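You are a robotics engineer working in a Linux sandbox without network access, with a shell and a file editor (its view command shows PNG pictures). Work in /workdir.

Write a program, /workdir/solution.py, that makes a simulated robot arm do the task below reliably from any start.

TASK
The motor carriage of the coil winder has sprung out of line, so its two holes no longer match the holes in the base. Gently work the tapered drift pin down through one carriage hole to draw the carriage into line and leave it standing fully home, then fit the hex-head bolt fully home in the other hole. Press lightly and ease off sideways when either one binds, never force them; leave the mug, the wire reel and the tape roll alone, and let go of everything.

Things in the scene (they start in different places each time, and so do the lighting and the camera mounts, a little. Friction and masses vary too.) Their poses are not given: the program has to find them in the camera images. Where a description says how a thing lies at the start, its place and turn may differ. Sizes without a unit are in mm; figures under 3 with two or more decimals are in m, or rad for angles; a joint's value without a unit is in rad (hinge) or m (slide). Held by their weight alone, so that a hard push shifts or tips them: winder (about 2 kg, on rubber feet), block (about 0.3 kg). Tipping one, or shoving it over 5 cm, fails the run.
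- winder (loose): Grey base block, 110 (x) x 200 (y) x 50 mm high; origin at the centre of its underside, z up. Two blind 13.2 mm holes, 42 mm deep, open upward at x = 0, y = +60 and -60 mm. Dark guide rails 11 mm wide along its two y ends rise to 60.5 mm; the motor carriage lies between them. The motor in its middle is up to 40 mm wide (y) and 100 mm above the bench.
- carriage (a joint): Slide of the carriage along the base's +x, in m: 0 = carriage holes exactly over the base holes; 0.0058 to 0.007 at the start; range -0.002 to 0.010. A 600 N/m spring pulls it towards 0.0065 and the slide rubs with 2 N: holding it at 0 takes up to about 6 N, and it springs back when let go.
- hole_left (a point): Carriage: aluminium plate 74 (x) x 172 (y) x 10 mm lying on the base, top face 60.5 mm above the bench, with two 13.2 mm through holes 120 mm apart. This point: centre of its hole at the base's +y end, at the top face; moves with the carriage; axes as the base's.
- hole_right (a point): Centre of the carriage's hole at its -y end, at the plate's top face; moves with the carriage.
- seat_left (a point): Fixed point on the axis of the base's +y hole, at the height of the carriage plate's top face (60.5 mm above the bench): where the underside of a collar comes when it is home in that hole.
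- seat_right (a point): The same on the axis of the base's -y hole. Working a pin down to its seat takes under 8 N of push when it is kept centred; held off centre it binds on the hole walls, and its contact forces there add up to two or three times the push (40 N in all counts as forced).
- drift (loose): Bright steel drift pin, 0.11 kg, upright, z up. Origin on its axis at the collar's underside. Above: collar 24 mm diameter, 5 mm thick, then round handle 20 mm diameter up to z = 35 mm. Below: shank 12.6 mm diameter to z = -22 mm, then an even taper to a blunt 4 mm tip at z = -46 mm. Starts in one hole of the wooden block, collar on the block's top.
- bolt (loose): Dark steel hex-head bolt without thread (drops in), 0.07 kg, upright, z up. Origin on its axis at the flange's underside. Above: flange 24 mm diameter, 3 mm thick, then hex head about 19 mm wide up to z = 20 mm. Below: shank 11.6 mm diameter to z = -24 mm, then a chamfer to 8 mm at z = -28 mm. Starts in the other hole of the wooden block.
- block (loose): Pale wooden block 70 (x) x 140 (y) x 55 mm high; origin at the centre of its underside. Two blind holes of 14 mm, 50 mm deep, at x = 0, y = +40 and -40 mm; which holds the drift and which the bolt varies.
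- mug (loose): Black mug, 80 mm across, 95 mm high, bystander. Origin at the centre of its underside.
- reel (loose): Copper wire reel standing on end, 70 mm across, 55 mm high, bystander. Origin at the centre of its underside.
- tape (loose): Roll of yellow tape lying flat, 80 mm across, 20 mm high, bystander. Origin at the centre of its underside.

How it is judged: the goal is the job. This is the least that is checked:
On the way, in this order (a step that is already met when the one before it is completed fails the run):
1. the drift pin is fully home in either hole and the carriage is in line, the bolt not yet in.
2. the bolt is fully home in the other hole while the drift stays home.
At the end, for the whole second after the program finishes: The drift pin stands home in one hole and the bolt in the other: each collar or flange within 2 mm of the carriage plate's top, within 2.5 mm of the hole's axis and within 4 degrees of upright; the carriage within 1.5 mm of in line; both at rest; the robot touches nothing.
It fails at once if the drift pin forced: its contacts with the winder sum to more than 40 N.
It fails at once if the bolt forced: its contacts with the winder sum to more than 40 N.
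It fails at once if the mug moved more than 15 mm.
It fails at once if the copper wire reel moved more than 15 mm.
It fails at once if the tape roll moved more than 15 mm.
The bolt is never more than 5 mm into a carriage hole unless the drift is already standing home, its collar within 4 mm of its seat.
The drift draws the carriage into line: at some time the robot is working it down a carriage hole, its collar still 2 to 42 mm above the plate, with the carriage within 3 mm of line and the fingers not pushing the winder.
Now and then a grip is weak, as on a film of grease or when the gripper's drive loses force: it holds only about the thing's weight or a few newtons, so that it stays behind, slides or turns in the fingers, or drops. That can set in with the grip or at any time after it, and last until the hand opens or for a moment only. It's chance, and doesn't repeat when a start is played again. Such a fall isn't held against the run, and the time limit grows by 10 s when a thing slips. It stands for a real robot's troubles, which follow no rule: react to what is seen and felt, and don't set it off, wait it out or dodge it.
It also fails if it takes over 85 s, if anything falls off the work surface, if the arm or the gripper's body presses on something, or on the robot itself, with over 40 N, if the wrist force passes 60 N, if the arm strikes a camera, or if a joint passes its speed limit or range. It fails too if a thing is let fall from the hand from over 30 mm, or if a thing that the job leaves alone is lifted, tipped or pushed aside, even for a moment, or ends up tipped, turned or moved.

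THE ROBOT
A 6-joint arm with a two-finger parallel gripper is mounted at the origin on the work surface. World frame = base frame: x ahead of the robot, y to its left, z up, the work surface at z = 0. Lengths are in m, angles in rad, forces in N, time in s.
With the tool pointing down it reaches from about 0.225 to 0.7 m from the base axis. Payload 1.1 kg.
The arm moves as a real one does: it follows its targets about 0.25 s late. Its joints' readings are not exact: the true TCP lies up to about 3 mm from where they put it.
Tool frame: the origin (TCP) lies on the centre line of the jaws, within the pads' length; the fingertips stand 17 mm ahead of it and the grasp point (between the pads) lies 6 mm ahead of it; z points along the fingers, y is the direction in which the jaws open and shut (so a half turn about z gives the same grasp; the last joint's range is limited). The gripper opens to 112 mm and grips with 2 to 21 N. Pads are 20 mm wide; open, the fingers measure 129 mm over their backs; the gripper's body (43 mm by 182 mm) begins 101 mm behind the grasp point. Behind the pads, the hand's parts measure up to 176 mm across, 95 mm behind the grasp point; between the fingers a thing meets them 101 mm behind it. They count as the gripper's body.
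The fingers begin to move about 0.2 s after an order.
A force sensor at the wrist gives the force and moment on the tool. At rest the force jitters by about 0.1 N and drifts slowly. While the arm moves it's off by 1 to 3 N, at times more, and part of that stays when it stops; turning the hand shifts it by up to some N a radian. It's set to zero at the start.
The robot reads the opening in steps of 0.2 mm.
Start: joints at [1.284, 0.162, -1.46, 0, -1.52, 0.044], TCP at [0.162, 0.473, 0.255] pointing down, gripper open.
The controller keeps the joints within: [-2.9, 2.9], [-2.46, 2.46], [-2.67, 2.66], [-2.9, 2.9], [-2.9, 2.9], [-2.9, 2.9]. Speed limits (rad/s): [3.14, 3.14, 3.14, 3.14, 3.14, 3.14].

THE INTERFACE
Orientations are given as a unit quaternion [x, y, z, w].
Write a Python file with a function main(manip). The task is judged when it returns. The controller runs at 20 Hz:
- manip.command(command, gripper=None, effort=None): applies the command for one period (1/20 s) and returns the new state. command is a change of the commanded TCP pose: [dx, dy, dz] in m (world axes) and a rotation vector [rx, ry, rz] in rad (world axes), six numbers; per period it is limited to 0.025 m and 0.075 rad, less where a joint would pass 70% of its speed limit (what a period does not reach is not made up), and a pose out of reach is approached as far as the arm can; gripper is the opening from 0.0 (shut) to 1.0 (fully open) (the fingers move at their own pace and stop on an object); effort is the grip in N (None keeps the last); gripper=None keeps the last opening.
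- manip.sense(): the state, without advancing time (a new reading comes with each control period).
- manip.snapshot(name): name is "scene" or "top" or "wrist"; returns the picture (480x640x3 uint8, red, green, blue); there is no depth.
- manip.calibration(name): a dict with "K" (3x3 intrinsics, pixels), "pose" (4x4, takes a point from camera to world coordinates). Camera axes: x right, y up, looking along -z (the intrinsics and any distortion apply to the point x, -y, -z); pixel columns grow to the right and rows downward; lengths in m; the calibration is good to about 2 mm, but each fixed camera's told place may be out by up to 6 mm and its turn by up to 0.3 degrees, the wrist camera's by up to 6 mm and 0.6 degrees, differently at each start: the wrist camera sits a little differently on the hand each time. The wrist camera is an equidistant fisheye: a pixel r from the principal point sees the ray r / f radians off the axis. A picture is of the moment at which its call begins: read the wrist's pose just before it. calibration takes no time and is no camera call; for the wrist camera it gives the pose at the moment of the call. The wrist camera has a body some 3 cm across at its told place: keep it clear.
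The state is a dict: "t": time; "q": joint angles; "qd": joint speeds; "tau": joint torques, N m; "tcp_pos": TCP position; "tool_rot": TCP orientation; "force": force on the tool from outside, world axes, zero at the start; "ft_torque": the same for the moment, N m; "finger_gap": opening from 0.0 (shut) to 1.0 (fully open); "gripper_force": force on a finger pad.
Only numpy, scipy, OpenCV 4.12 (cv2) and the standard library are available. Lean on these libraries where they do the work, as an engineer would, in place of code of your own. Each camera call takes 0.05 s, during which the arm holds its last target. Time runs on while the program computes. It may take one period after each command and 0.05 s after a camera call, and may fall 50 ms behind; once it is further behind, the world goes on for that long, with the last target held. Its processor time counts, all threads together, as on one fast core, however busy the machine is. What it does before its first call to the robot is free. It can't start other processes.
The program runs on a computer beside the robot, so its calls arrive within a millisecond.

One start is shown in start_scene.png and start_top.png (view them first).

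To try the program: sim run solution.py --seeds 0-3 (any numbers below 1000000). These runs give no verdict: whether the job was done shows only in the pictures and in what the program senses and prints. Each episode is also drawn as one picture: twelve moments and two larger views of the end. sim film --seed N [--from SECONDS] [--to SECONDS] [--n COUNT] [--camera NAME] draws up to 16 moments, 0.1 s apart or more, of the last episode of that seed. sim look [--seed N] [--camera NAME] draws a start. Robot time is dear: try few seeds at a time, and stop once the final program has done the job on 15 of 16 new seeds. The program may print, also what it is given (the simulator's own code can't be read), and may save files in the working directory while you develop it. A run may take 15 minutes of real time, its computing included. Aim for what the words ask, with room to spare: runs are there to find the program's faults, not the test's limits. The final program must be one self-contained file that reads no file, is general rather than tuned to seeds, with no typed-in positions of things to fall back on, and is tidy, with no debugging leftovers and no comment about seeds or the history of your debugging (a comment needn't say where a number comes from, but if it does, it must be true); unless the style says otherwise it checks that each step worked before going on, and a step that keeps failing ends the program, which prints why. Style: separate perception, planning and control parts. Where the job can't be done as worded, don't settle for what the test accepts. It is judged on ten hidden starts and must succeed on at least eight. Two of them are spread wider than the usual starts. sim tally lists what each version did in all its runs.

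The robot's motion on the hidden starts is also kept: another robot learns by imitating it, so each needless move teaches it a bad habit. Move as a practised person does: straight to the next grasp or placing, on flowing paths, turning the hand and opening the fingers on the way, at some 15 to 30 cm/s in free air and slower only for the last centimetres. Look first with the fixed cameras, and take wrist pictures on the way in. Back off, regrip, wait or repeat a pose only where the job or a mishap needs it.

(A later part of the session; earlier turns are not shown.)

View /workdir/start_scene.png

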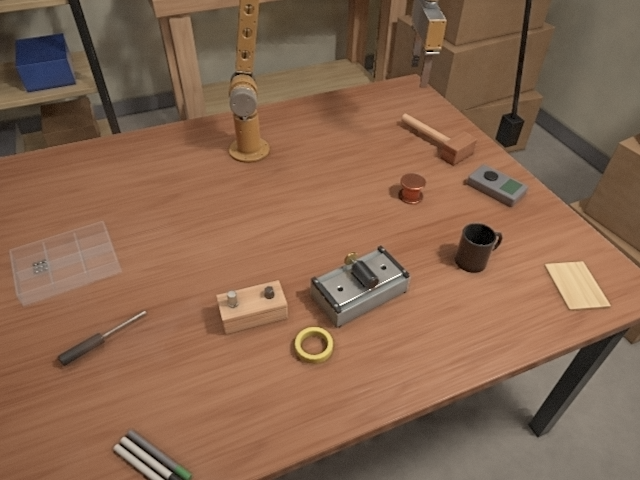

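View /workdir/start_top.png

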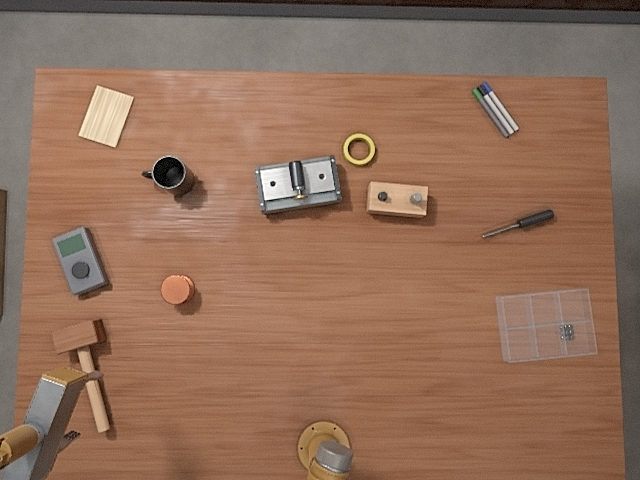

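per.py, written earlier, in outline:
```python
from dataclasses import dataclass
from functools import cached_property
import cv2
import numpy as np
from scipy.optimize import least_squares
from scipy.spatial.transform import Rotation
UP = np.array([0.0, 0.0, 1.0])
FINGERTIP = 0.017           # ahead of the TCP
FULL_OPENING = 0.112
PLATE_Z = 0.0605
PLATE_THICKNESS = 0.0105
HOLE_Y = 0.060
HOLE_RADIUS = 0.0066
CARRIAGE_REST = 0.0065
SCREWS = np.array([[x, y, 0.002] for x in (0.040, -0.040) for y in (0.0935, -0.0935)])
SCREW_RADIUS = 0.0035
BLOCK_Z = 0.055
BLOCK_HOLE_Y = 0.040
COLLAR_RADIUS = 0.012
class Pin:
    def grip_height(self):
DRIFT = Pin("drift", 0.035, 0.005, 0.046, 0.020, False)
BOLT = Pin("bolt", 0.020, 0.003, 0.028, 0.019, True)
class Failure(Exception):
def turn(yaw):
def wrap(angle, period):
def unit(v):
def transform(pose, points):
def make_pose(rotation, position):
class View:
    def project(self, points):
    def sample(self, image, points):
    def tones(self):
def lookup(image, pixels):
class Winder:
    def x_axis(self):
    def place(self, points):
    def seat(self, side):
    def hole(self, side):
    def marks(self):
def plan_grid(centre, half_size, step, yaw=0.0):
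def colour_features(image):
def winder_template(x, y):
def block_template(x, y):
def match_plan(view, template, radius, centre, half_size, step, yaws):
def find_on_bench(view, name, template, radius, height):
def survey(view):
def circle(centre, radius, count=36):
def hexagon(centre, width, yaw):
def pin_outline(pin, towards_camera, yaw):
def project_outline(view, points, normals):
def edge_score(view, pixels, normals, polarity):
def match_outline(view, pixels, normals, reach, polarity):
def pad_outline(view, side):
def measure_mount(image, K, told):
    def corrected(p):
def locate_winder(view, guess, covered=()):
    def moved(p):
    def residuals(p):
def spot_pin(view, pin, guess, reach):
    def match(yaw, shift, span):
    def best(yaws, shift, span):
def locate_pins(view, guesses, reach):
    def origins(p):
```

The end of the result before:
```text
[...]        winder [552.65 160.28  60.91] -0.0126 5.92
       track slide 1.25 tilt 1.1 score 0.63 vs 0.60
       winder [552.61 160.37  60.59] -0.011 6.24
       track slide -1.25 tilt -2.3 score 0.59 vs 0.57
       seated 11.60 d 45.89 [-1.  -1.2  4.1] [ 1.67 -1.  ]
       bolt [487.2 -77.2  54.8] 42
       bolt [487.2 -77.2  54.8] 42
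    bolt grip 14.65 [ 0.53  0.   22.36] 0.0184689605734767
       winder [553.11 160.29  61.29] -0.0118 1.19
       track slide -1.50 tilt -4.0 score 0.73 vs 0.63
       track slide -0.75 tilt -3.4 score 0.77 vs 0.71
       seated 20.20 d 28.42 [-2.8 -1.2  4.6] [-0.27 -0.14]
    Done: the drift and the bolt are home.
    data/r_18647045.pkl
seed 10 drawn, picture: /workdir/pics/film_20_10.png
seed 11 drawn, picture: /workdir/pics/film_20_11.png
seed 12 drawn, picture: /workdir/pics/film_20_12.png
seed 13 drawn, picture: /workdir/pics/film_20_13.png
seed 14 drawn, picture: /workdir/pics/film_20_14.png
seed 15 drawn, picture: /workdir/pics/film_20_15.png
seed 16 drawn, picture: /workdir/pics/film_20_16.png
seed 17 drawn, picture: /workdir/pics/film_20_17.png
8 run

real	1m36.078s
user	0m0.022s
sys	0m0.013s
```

```bash
cd /workdir; cat > t6.py <<'E'
import pickle,numpy as np,cv2,sys
np.set_printoptions(precision=2,suppress=True,linewidth=170)
F=dict(zip(range(10,18),'18589607 18609783 18616031 18592730 r 18645532 18642579 18647045'.split()))
R=[];Z=[]
for k,f in F.items():
    if f=='r': continue
    L,P=pickle.load(open(f'data/r_{f}.pkl','rb'))
    if k in(11,15,17): R.append(np.hstack([P[i][3][:,:,::-1] for i in (5,10,11)]))
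    Z.append(np.hstack([cv2.resize(P[i][3][235:345,330:420,::-1],None,fx=3,fy=3,interpolation=cv2.INTER_CUBIC) for i in (3,4,5,6,9,10,11)]))
cv2.imwrite('m.png',np.vstack(R));cv2.imwrite('m2.png',np.vstack(Z[:6]))
E
python3 t6.py; ls data; sim film --seed 14 --from 17 --to 20.5 --n 12 --camera wrist
```

View /workdir/m.png

View /workdir/m2.png

View /workdir/pics/film_20_14.png

```text
d0_17992179632.pkl
d0_17992179644.pkl
d0_17992179646.pkl
d0_17992179649.pkl
d0_17992179668.pkl
d0_17992179679.pkl
d0_17992179683.pkl
d0_17992179692.pkl
e_438.pkl
e_484.pkl
mounts.pkl
r_18539311.pkl
r_18589607.pkl
r_18592730.pkl
r_18609783.pkl
r_18616031.pkl
r_18642579.pkl
r_18645532.pkl
r_18647045.pkl
picture: /workdir/pics/part_0_14.png
```

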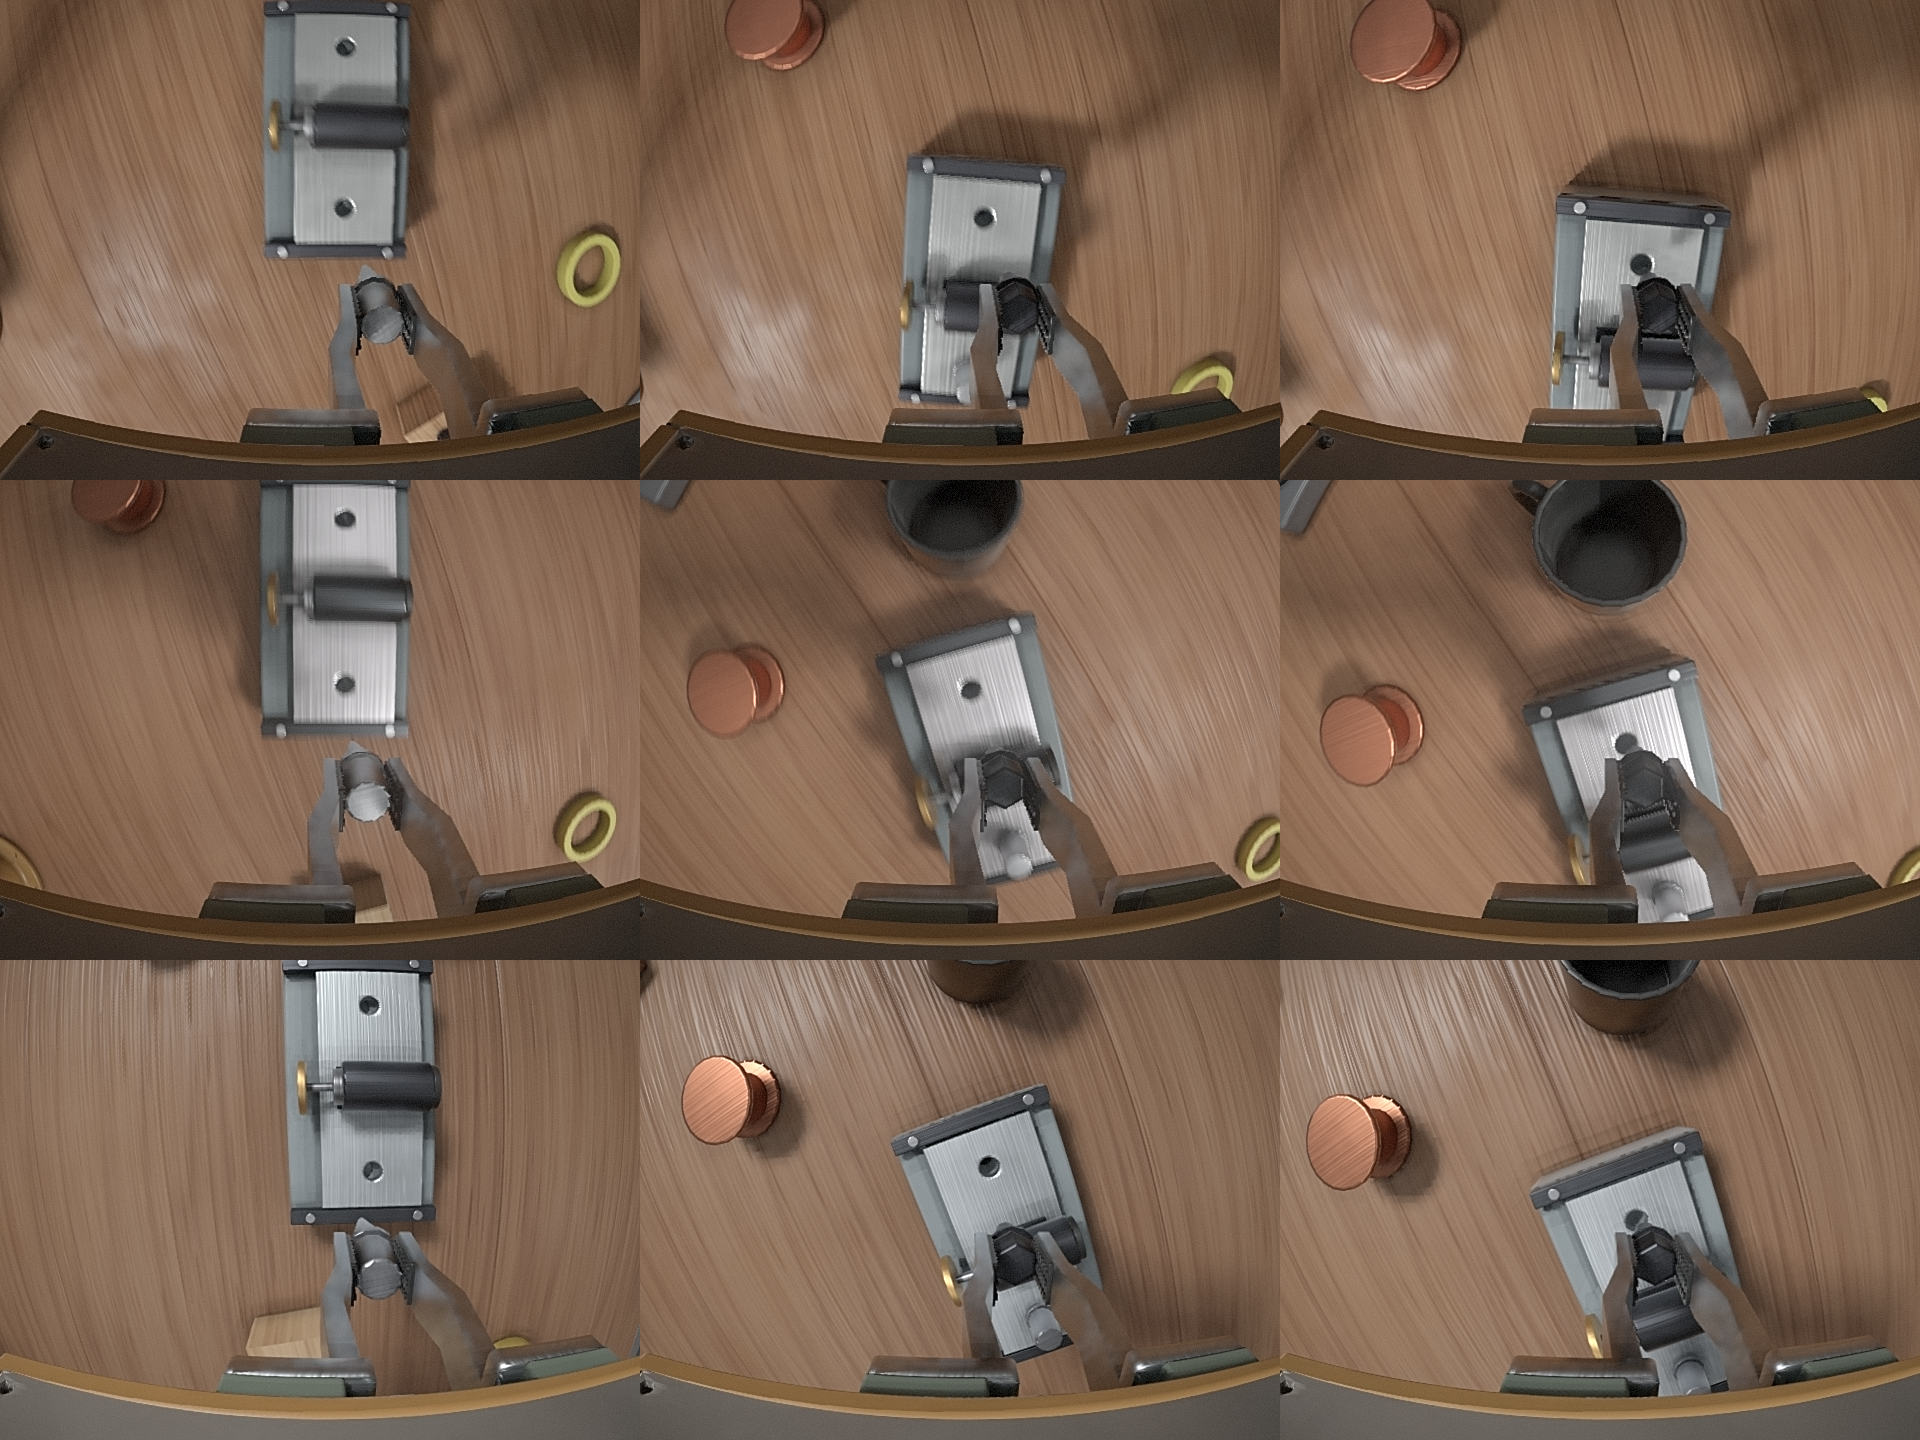

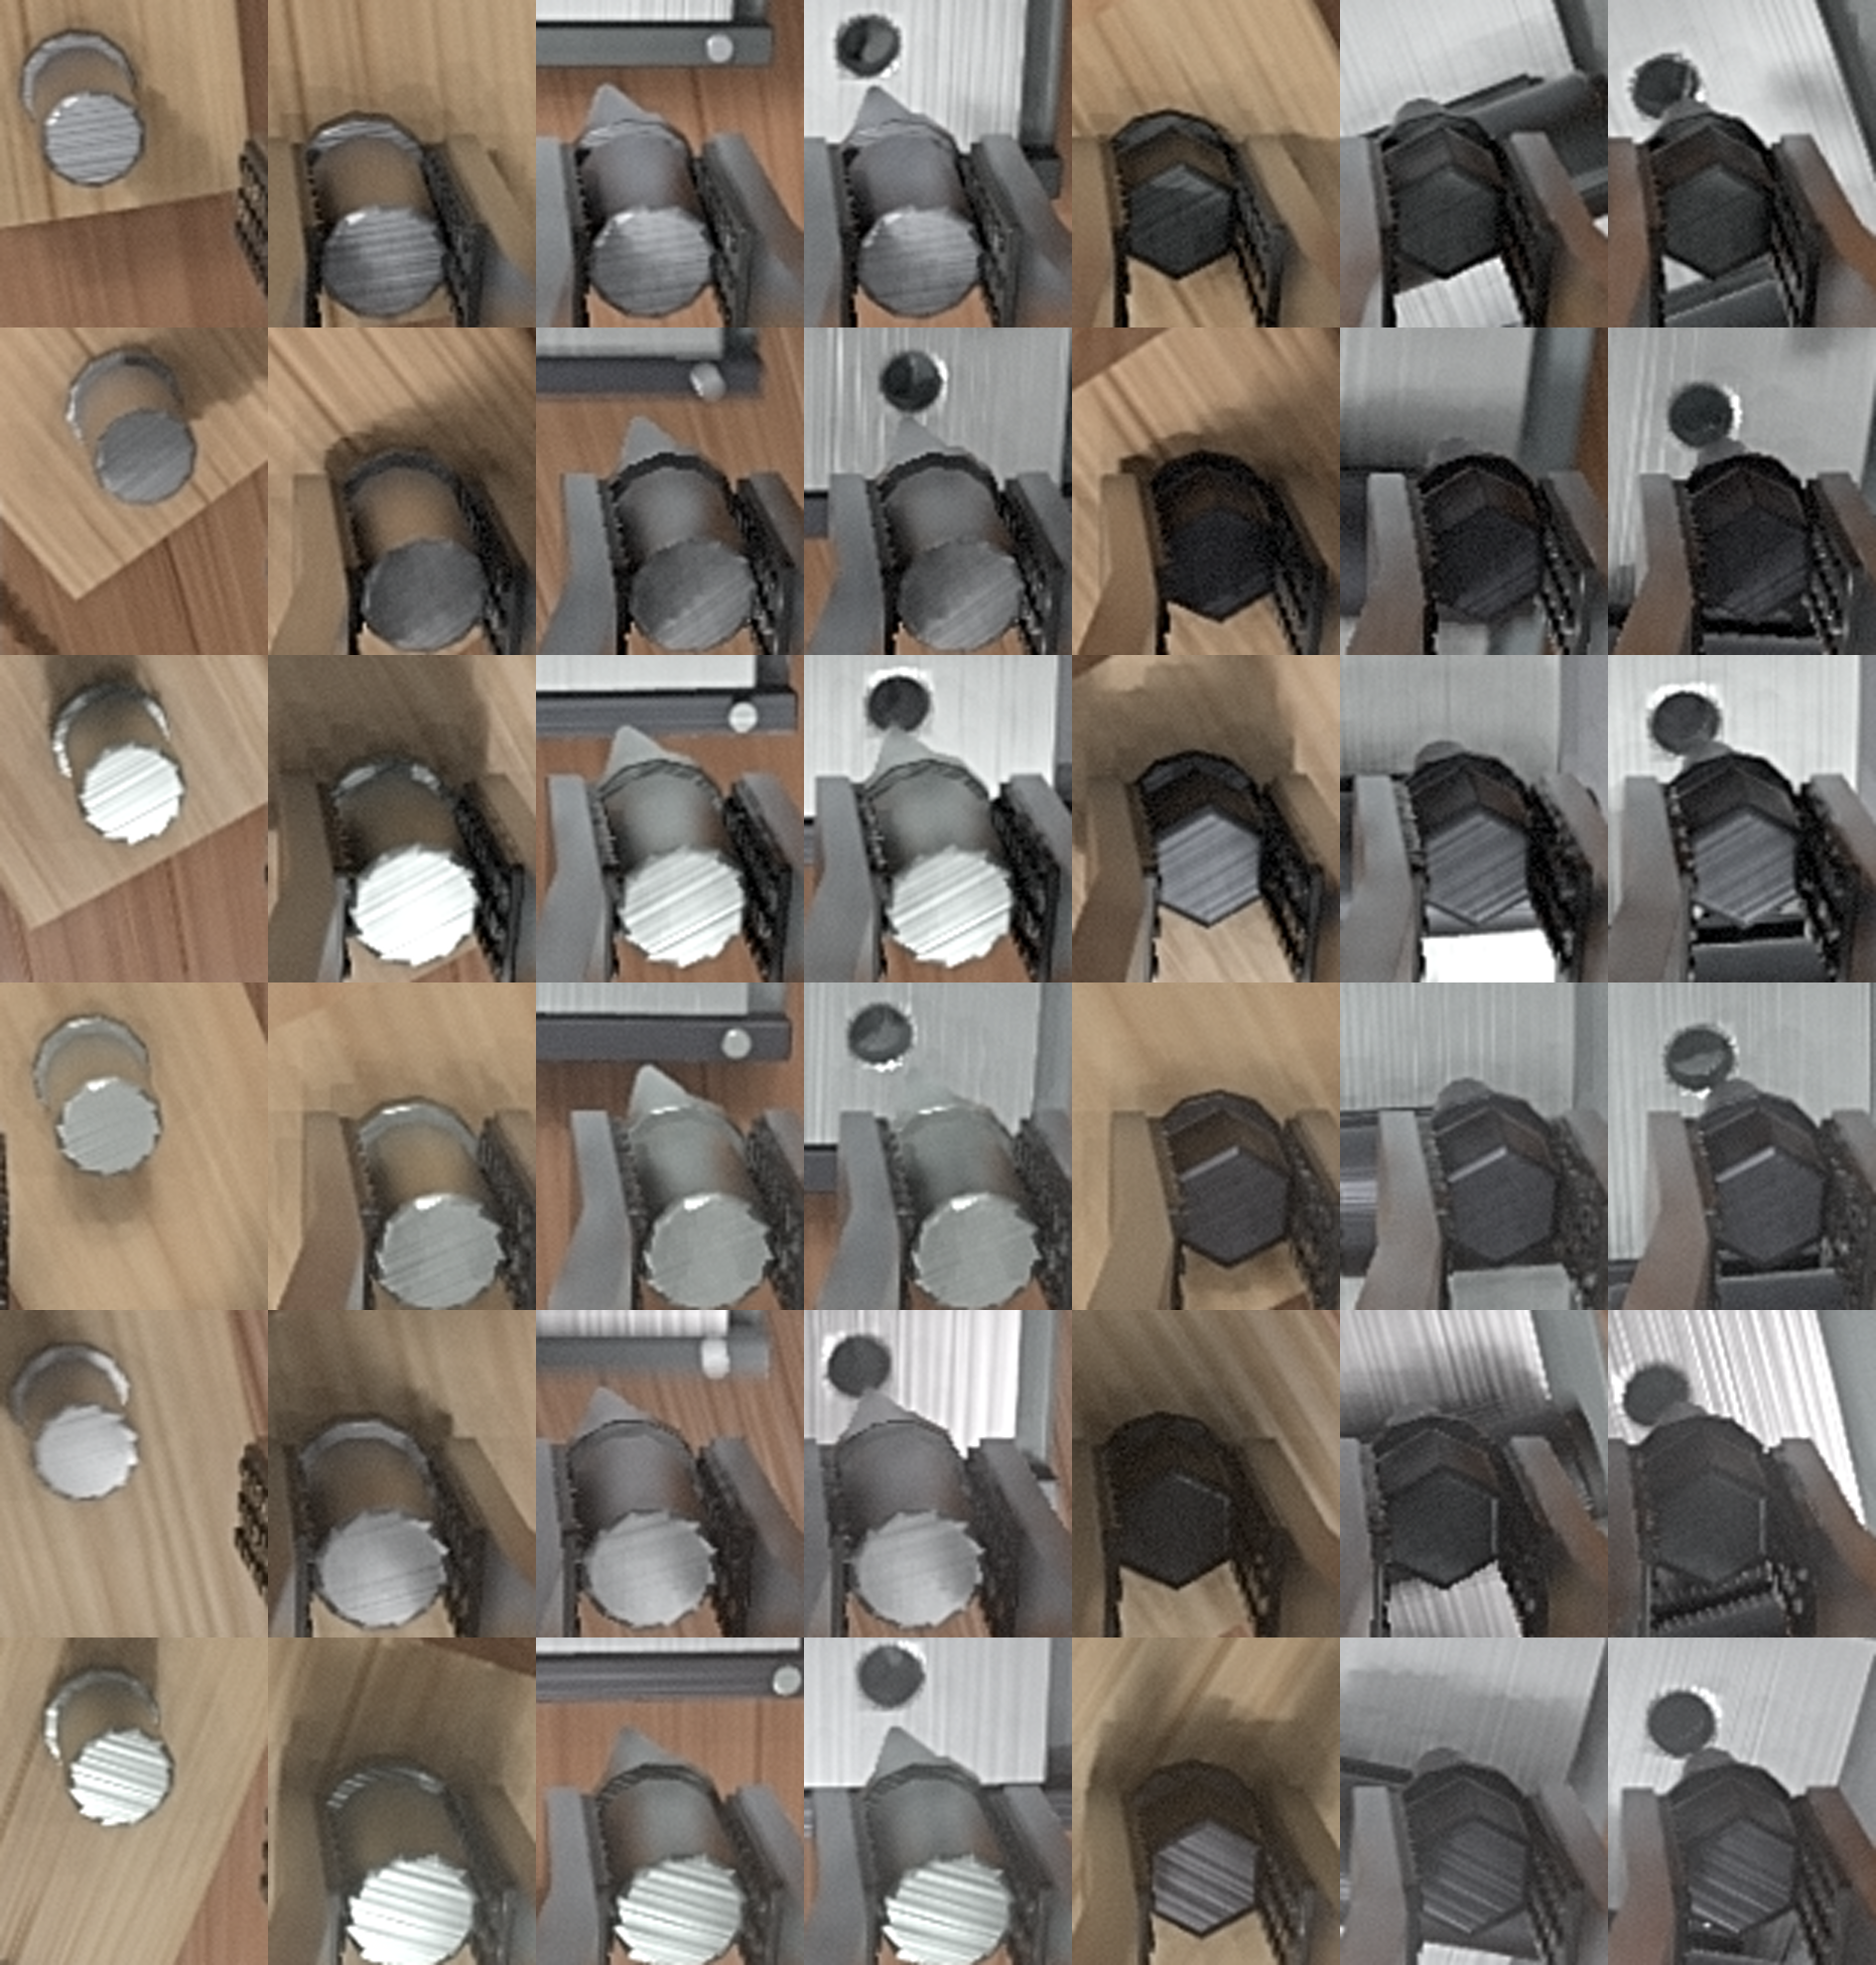

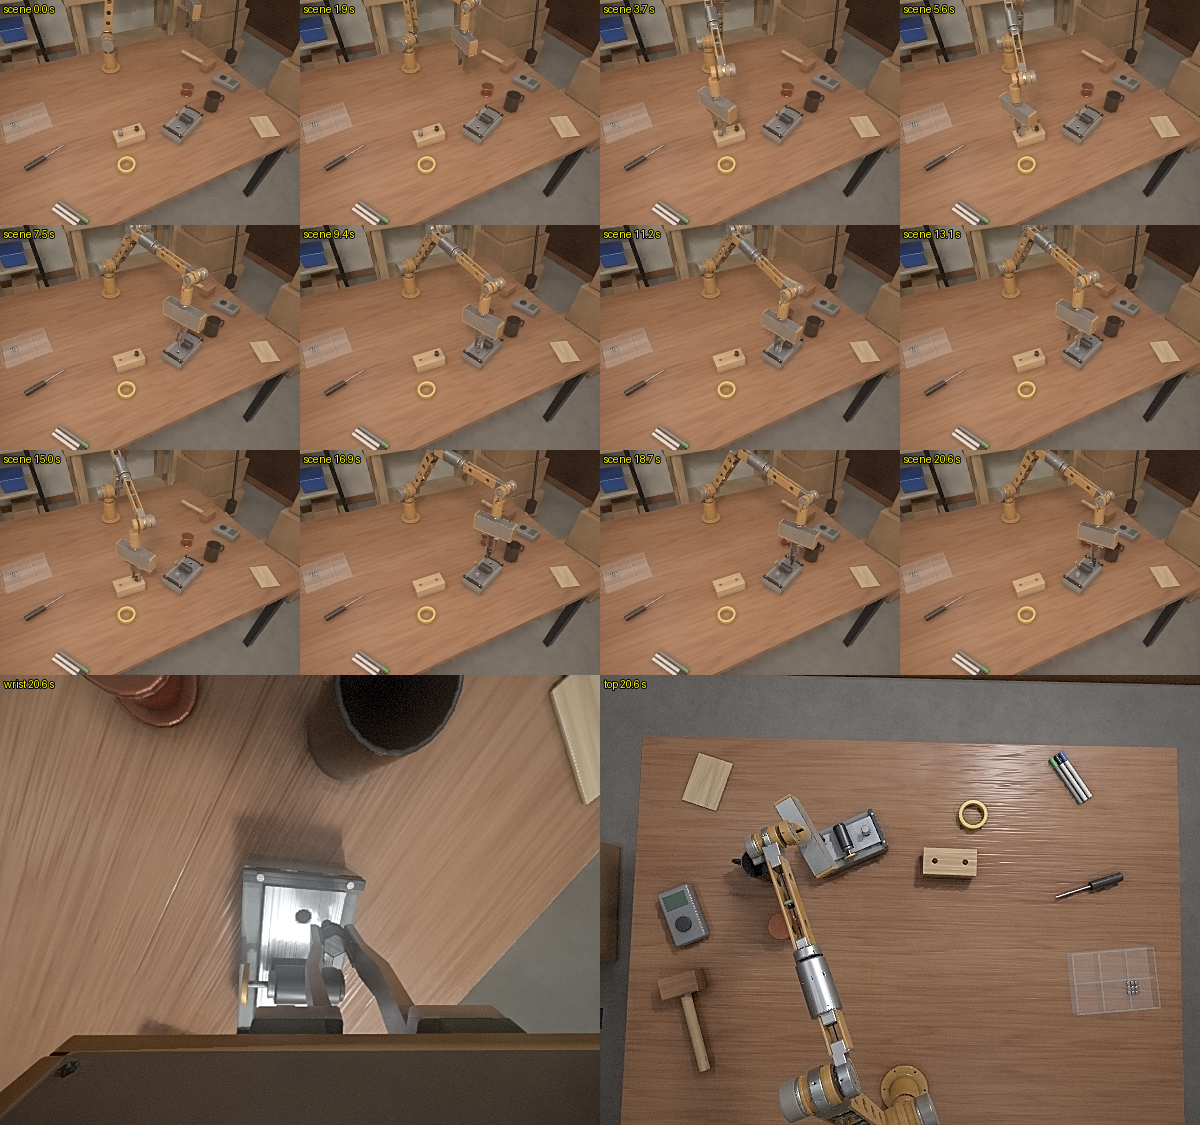

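```bash
cd /workdir; cat a_head.py b_perc.py | grep -v '#DBG' > per.py; cat > t7.py <<'E'
from per import *
import per,pickle
np.set_printoptions(precision=2,suppress=True,linewidth=190)
def T(s): return make_pose(Rotation.from_quat(s['tool_rot']).as_matrix(),s['tcp_pos'])
L,P=pickle.load(open('data/r_18616031.pkl','rb'))
for c,g,s in L:
    if 9.5<s['t']<13.7 and int(s['t']*20)%2: print('%.2f'%s['t'],s['tcp_pos']*1e3,s['force'],s['gripper_force'],s['finger_gap']*112)
F='18539311 18589607 18609783 18616031 18592730 18645532 18642579 18647045'.split()
acc={}
for f in F:
    L,P=pickle.load(open(f'data/r_{f}.pkl','rb')); K=P[0][2]['K']
    X=measure_mount(P[0][3],K,np.linalg.inv(T(P[0][1]))@P[0][2]['pose'])
    print(f,[ (round(min(s['gripper_force'] for c,g,s in L if g==0 and s['finger_gap']<.18 and s['gripper_force']>0),1))],[round(np.linalg.norm(p[1]['qd']),2) for p in P])
    for pin,i in((DRIFT,4),(BOLT,9)):
        v=View(P[i][3],K,T(P[i][1])@X,True); tp=P[i][1]['tcp_pos']
        g=np.r_[tp[:2],tp[2]-pin.grip_height]; o,fl=locate_pins(v,{pin:g},6)[pin]
        ot=transform(np.linalg.inv(T(P[i][1])),o)
        for j in(0,1,2):
            v=View(P[i+j][3],K,X,True); px=v.project(ot)
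            x,y=np.meshgrid(np.arange(-40,40,.2),np.arange(-45,65,.2))
            im=lookup(v.tones,np.dstack([x,y])+px); gm=np.hypot(cv2.Sobel(im,-1,1,0),cv2.Sobel(im,-1,0,1)).mean(2)
            a=acc.setdefault((pin,j>0),[]); a.append(np.tanh(gm/.25))
O=[]
for (pin,j),a in acc.items():
    im=cv2.cvtColor(np.uint8(np.mean(a,0)*255),cv2.COLOR_GRAY2BGR)
    G=make_pose(np.array([[0,1,0],[1,0,0],[0,0,-1.]]),ot*[1,1,0]+pin.grip_height*UP); v=View(None,K,X,True)
    pts,n=pin_outline(pin,transform(np.linalg.inv(G),X[:3,3]),0)
    pts=np.vstack([pts]+[circle(z*UP,r,16)[0] for z,r in(((-.046,.002),(-.022,.0063)) if pin is DRIFT else((-.028,.004),(-.024,.0058)))])
    for q in (v.project(transform(G,pts))-v.project(G[:3,3])+[40,45])*5: cv2.circle(im,tuple(np.int32(q)),1,(0,0,255),-1)
    O.append(im)
cv2.imwrite('m.png',np.hstack(O))
E
python3 t7.py
```

View /workdir/m.png

```text
9.55 [609.06 122.64 124.13] [ 0.78 -0.28 -0.65] 20.00095099210739 19.668243727598565
9.65 [608.95 121.48 123.08] [ 0.59  0.65 -0.57] 20.000140070915222 19.668243727598565
9.75 [608.87 121.62 122.16] [ 1.31 -0.05 -0.42] 20.00817507505417 19.668243727598565
9.85 [608.83 122.25 121.4 ] [ 1.55 -0.62 -0.27] 20.012126863002777 19.668243727598565
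9.95 [608.69 122.42 120.51] [ 1.62 -0.66  0.25] 20.014954805374146 19.668243727598565
10.05 [608.42 122.57 119.4 ] [ 2.53 -0.82  0.04] 20.015256118640536 19.668243727598565
10.15 [608.06 123.2  117.83] [ 2.32 -0.6   0.03] 20.00613244017586 19.668243727598565
10.25 [607.78 123.65 116.12] [ 3.28 -0.94  0.22] 20.006701918696308 19.668243727598565
10.35 [607.53 123.94 114.42] [ 3.46 -0.85  0.25] 20.00871943011589 19.668243727598565
10.45 [607.28 124.11 112.75] [ 3.56 -1.1   0.64] 20.010550568404142 19.668243727598565
10.55 [607.04 124.23 111.15] [ 4.18 -1.3   1.23] 20.01242771395482 19.668243727598565
10.65 [606.79 124.33 109.5 ] [ 4.28 -1.11  0.15] 20.019534663297236 19.668243727598565
10.75 [606.26 124.41 107.37] [ 4.65 -1.81  0.14] 20.02266759518534 19.668243727598565
10.85 [606.25 124.42 105.96] [ 4.82 -1.79  0.12] 20.022363695316017 19.668243727598565
10.95 [606.26 124.42 104.52] [ 4.66 -1.11  0.48] 20.01859491923824 19.668243727598565
11.05 [606.31 124.43 103.02] [ 4.99 -1.34  0.01] 20.013381836470217 19.668243727598565
11.15 [606.38 124.44 101.5 ] [ 4.53 -1.33 -0.51] 20.006327368319035 19.668243727598565
11.25 [606.4  124.46  99.94] [ 4.19 -1.68  0.18] 19.9927092413418 19.668243727598565
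11.35 [606.37 124.52  98.27] [ 4.08 -1.16  0.22] 19.987577067076927 19.668243727598565
11.45 [606.43 124.58  96.61] [ 4.24 -1.44  0.38] 19.990447117925214 19.668243727598565
11.55 [606.53 124.65  95.02] [ 4.41 -1.07  0.64] 19.99287416227162 19.668243727598565
11.65 [606.64 124.72  93.46] [ 4.16 -1.16  0.38] 19.993549539358355 19.668243727598565
11.75 [606.75 124.78  91.99] [ 3.43 -0.92  0.57] 19.993247702659573 19.668243727598565
11.85 [606.84 124.84  90.67] [ 3.55 -1.26  0.13] 19.992872178554535 19.668243727598565
11.95 [606.91 124.8   89.52] [ 3.08 -0.89  0.08] 19.987986087799072 19.668243727598565
12.05 [606.97 124.76  88.54] [ 2.77 -1.06  0.02] 19.986720979213715 19.668243727598565
12.15 [607.08 124.69  87.98] [ 2.34 -0.88  0.98] 19.993320107460022 19.668243727598565
12.25 [607.19 124.62  87.86] [ 1.26 -0.82  1.8 ] 19.998529851436615 19.668243727598565
12.35 [607.28 124.57  87.68] [ 0.82 -0.52  2.79] 20.000080168247223 19.668243727598565
12.45 [607.4  124.86  87.12] [ 0.45 -0.68  2.85] 19.999992549419403 19.668243727598565
12.55 [607.5  125.1   86.53] [-0.17  0.1   3.  ] 20.000103414058685 19.668243727598565
12.65 [607.54 125.04  86.06] [-0.5   0.23  2.95] 19.99985843896866 19.668243727598565
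12.75 [607.54 125.06  85.8 ] [-0.57  0.36  3.14] 19.999927282333374 19.668243727598565
12.85 [607.55 125.08  85.59] [-0.86  0.35  3.18] 20.000433325767517 19.668243727598565
12.95 [607.55 125.09  85.42] [-0.56  0.31  2.96] 19.99940514564514 19.668243727598565
13.05 [607.55 125.09  85.28] [-0.3   0.55  3.18] 20.000492334365845 19.668243727598565
13.15 [607.62 125.15  85.04] [-1.31  0.43  2.98] 19.999609887599945 19.668243727598565
13.25 [607.7  125.1   84.72] [-1.8   0.74  3.2 ] 20.000433325767517 19.668243727598565
13.35 [607.71 124.92  84.22] [-2.43  1.38  3.18] 20.074786669865716 19.668243727598565
13.45 [607.73 124.84  84.08] [-3.01  1.58  3.9 ] 20.28966233599931 19.668243727598565
13.55 [607.76 124.78  83.98] [-3.93  1.58  4.72] 20.52028570091352 19.668243727598565
13.65 [607.78 124.74  83.89] [-4.5   1.47  5.69] 20.817636991851032 19.668243727598565
18539311 [19.8] [np.float64(0.0), np.float64(0.0), np.float64(0.75), np.float64(0.29), np.float64(0.0), np.float64(0.57), np.float64(0.24), np.float64(0.55), np.float64(0.28), np.float64(0.0), np.float64(0.51), np.float64(0.2)]
18589607 [19.6] [np.float64(0.0), np.float64(0.0), np.float64(0.78), np.float64(0.27), np.float64(0.01), np.float64(0.54), np.float64(0.22), np.float64(0.55), np.float64(0.32), np.float64(0.0), np.float64(0.51), np.float64(0.42)]
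18609783 [19.9] [np.float64(0.0), np.float64(0.0), np.float64(0.89), np.float64(0.23), np.float64(0.0), np.float64(0.63), np.float64(0.21), np.float64(0.73), np.float64(0.23), np.float64(0.01), np.float64(0.5), np.float64(0.22)]
18616031 [19.4] [np.float64(0.0), np.float64(0.0), np.float64(0.78), np.float64(0.24), np.float64(0.0), np.float64(0.43), np.float64(0.19), np.float64(0.51), np.float64(0.29), np.float64(0.0), np.float64(0.45), np.float64(0.17)]
18592730 [20.0] [np.float64(0.0), np.float64(0.0), np.float64(0.75), np.float64(0.31), np.float64(0.01), np.float64(0.42), np.float64(0.24), np.float64(0.57), np.float64(0.27), np.float64(0.0), np.float64(0.43), np.float64(0.2)]
18645532 [19.9] [np.float64(0.0), np.float64(0.0), np.float64(0.79), np.float64(0.34), np.float64(0.0), np.float64(0.51), np.float64(0.2), np.float64(0.55), np.float64(0.31), np.float64(0.0), np.float64(0.48), np.float64(0.45)]
18642579 [19.8] [np.float64(0.0), np.float64(0.0), np.float64(0.82), np.float64(0.39), np.float64(0.0), np.float64(0.53), np.float64(0.22), np.float64(0.79), np.float64(0.34), np.float64(0.0), np.float64(0.54), np.float64(0.19)]
18647045 [20.0] [np.float64(0.0), np.float64(0.0), np.float64(0.78), np.float64(0.29), np.float64(0.0), np.float64(0.46), np.float64(0.17), np.float64(0.57), np.float64(0.32), np.float64(0.0), np.float64(0.49), np.float64(0.43)]
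```

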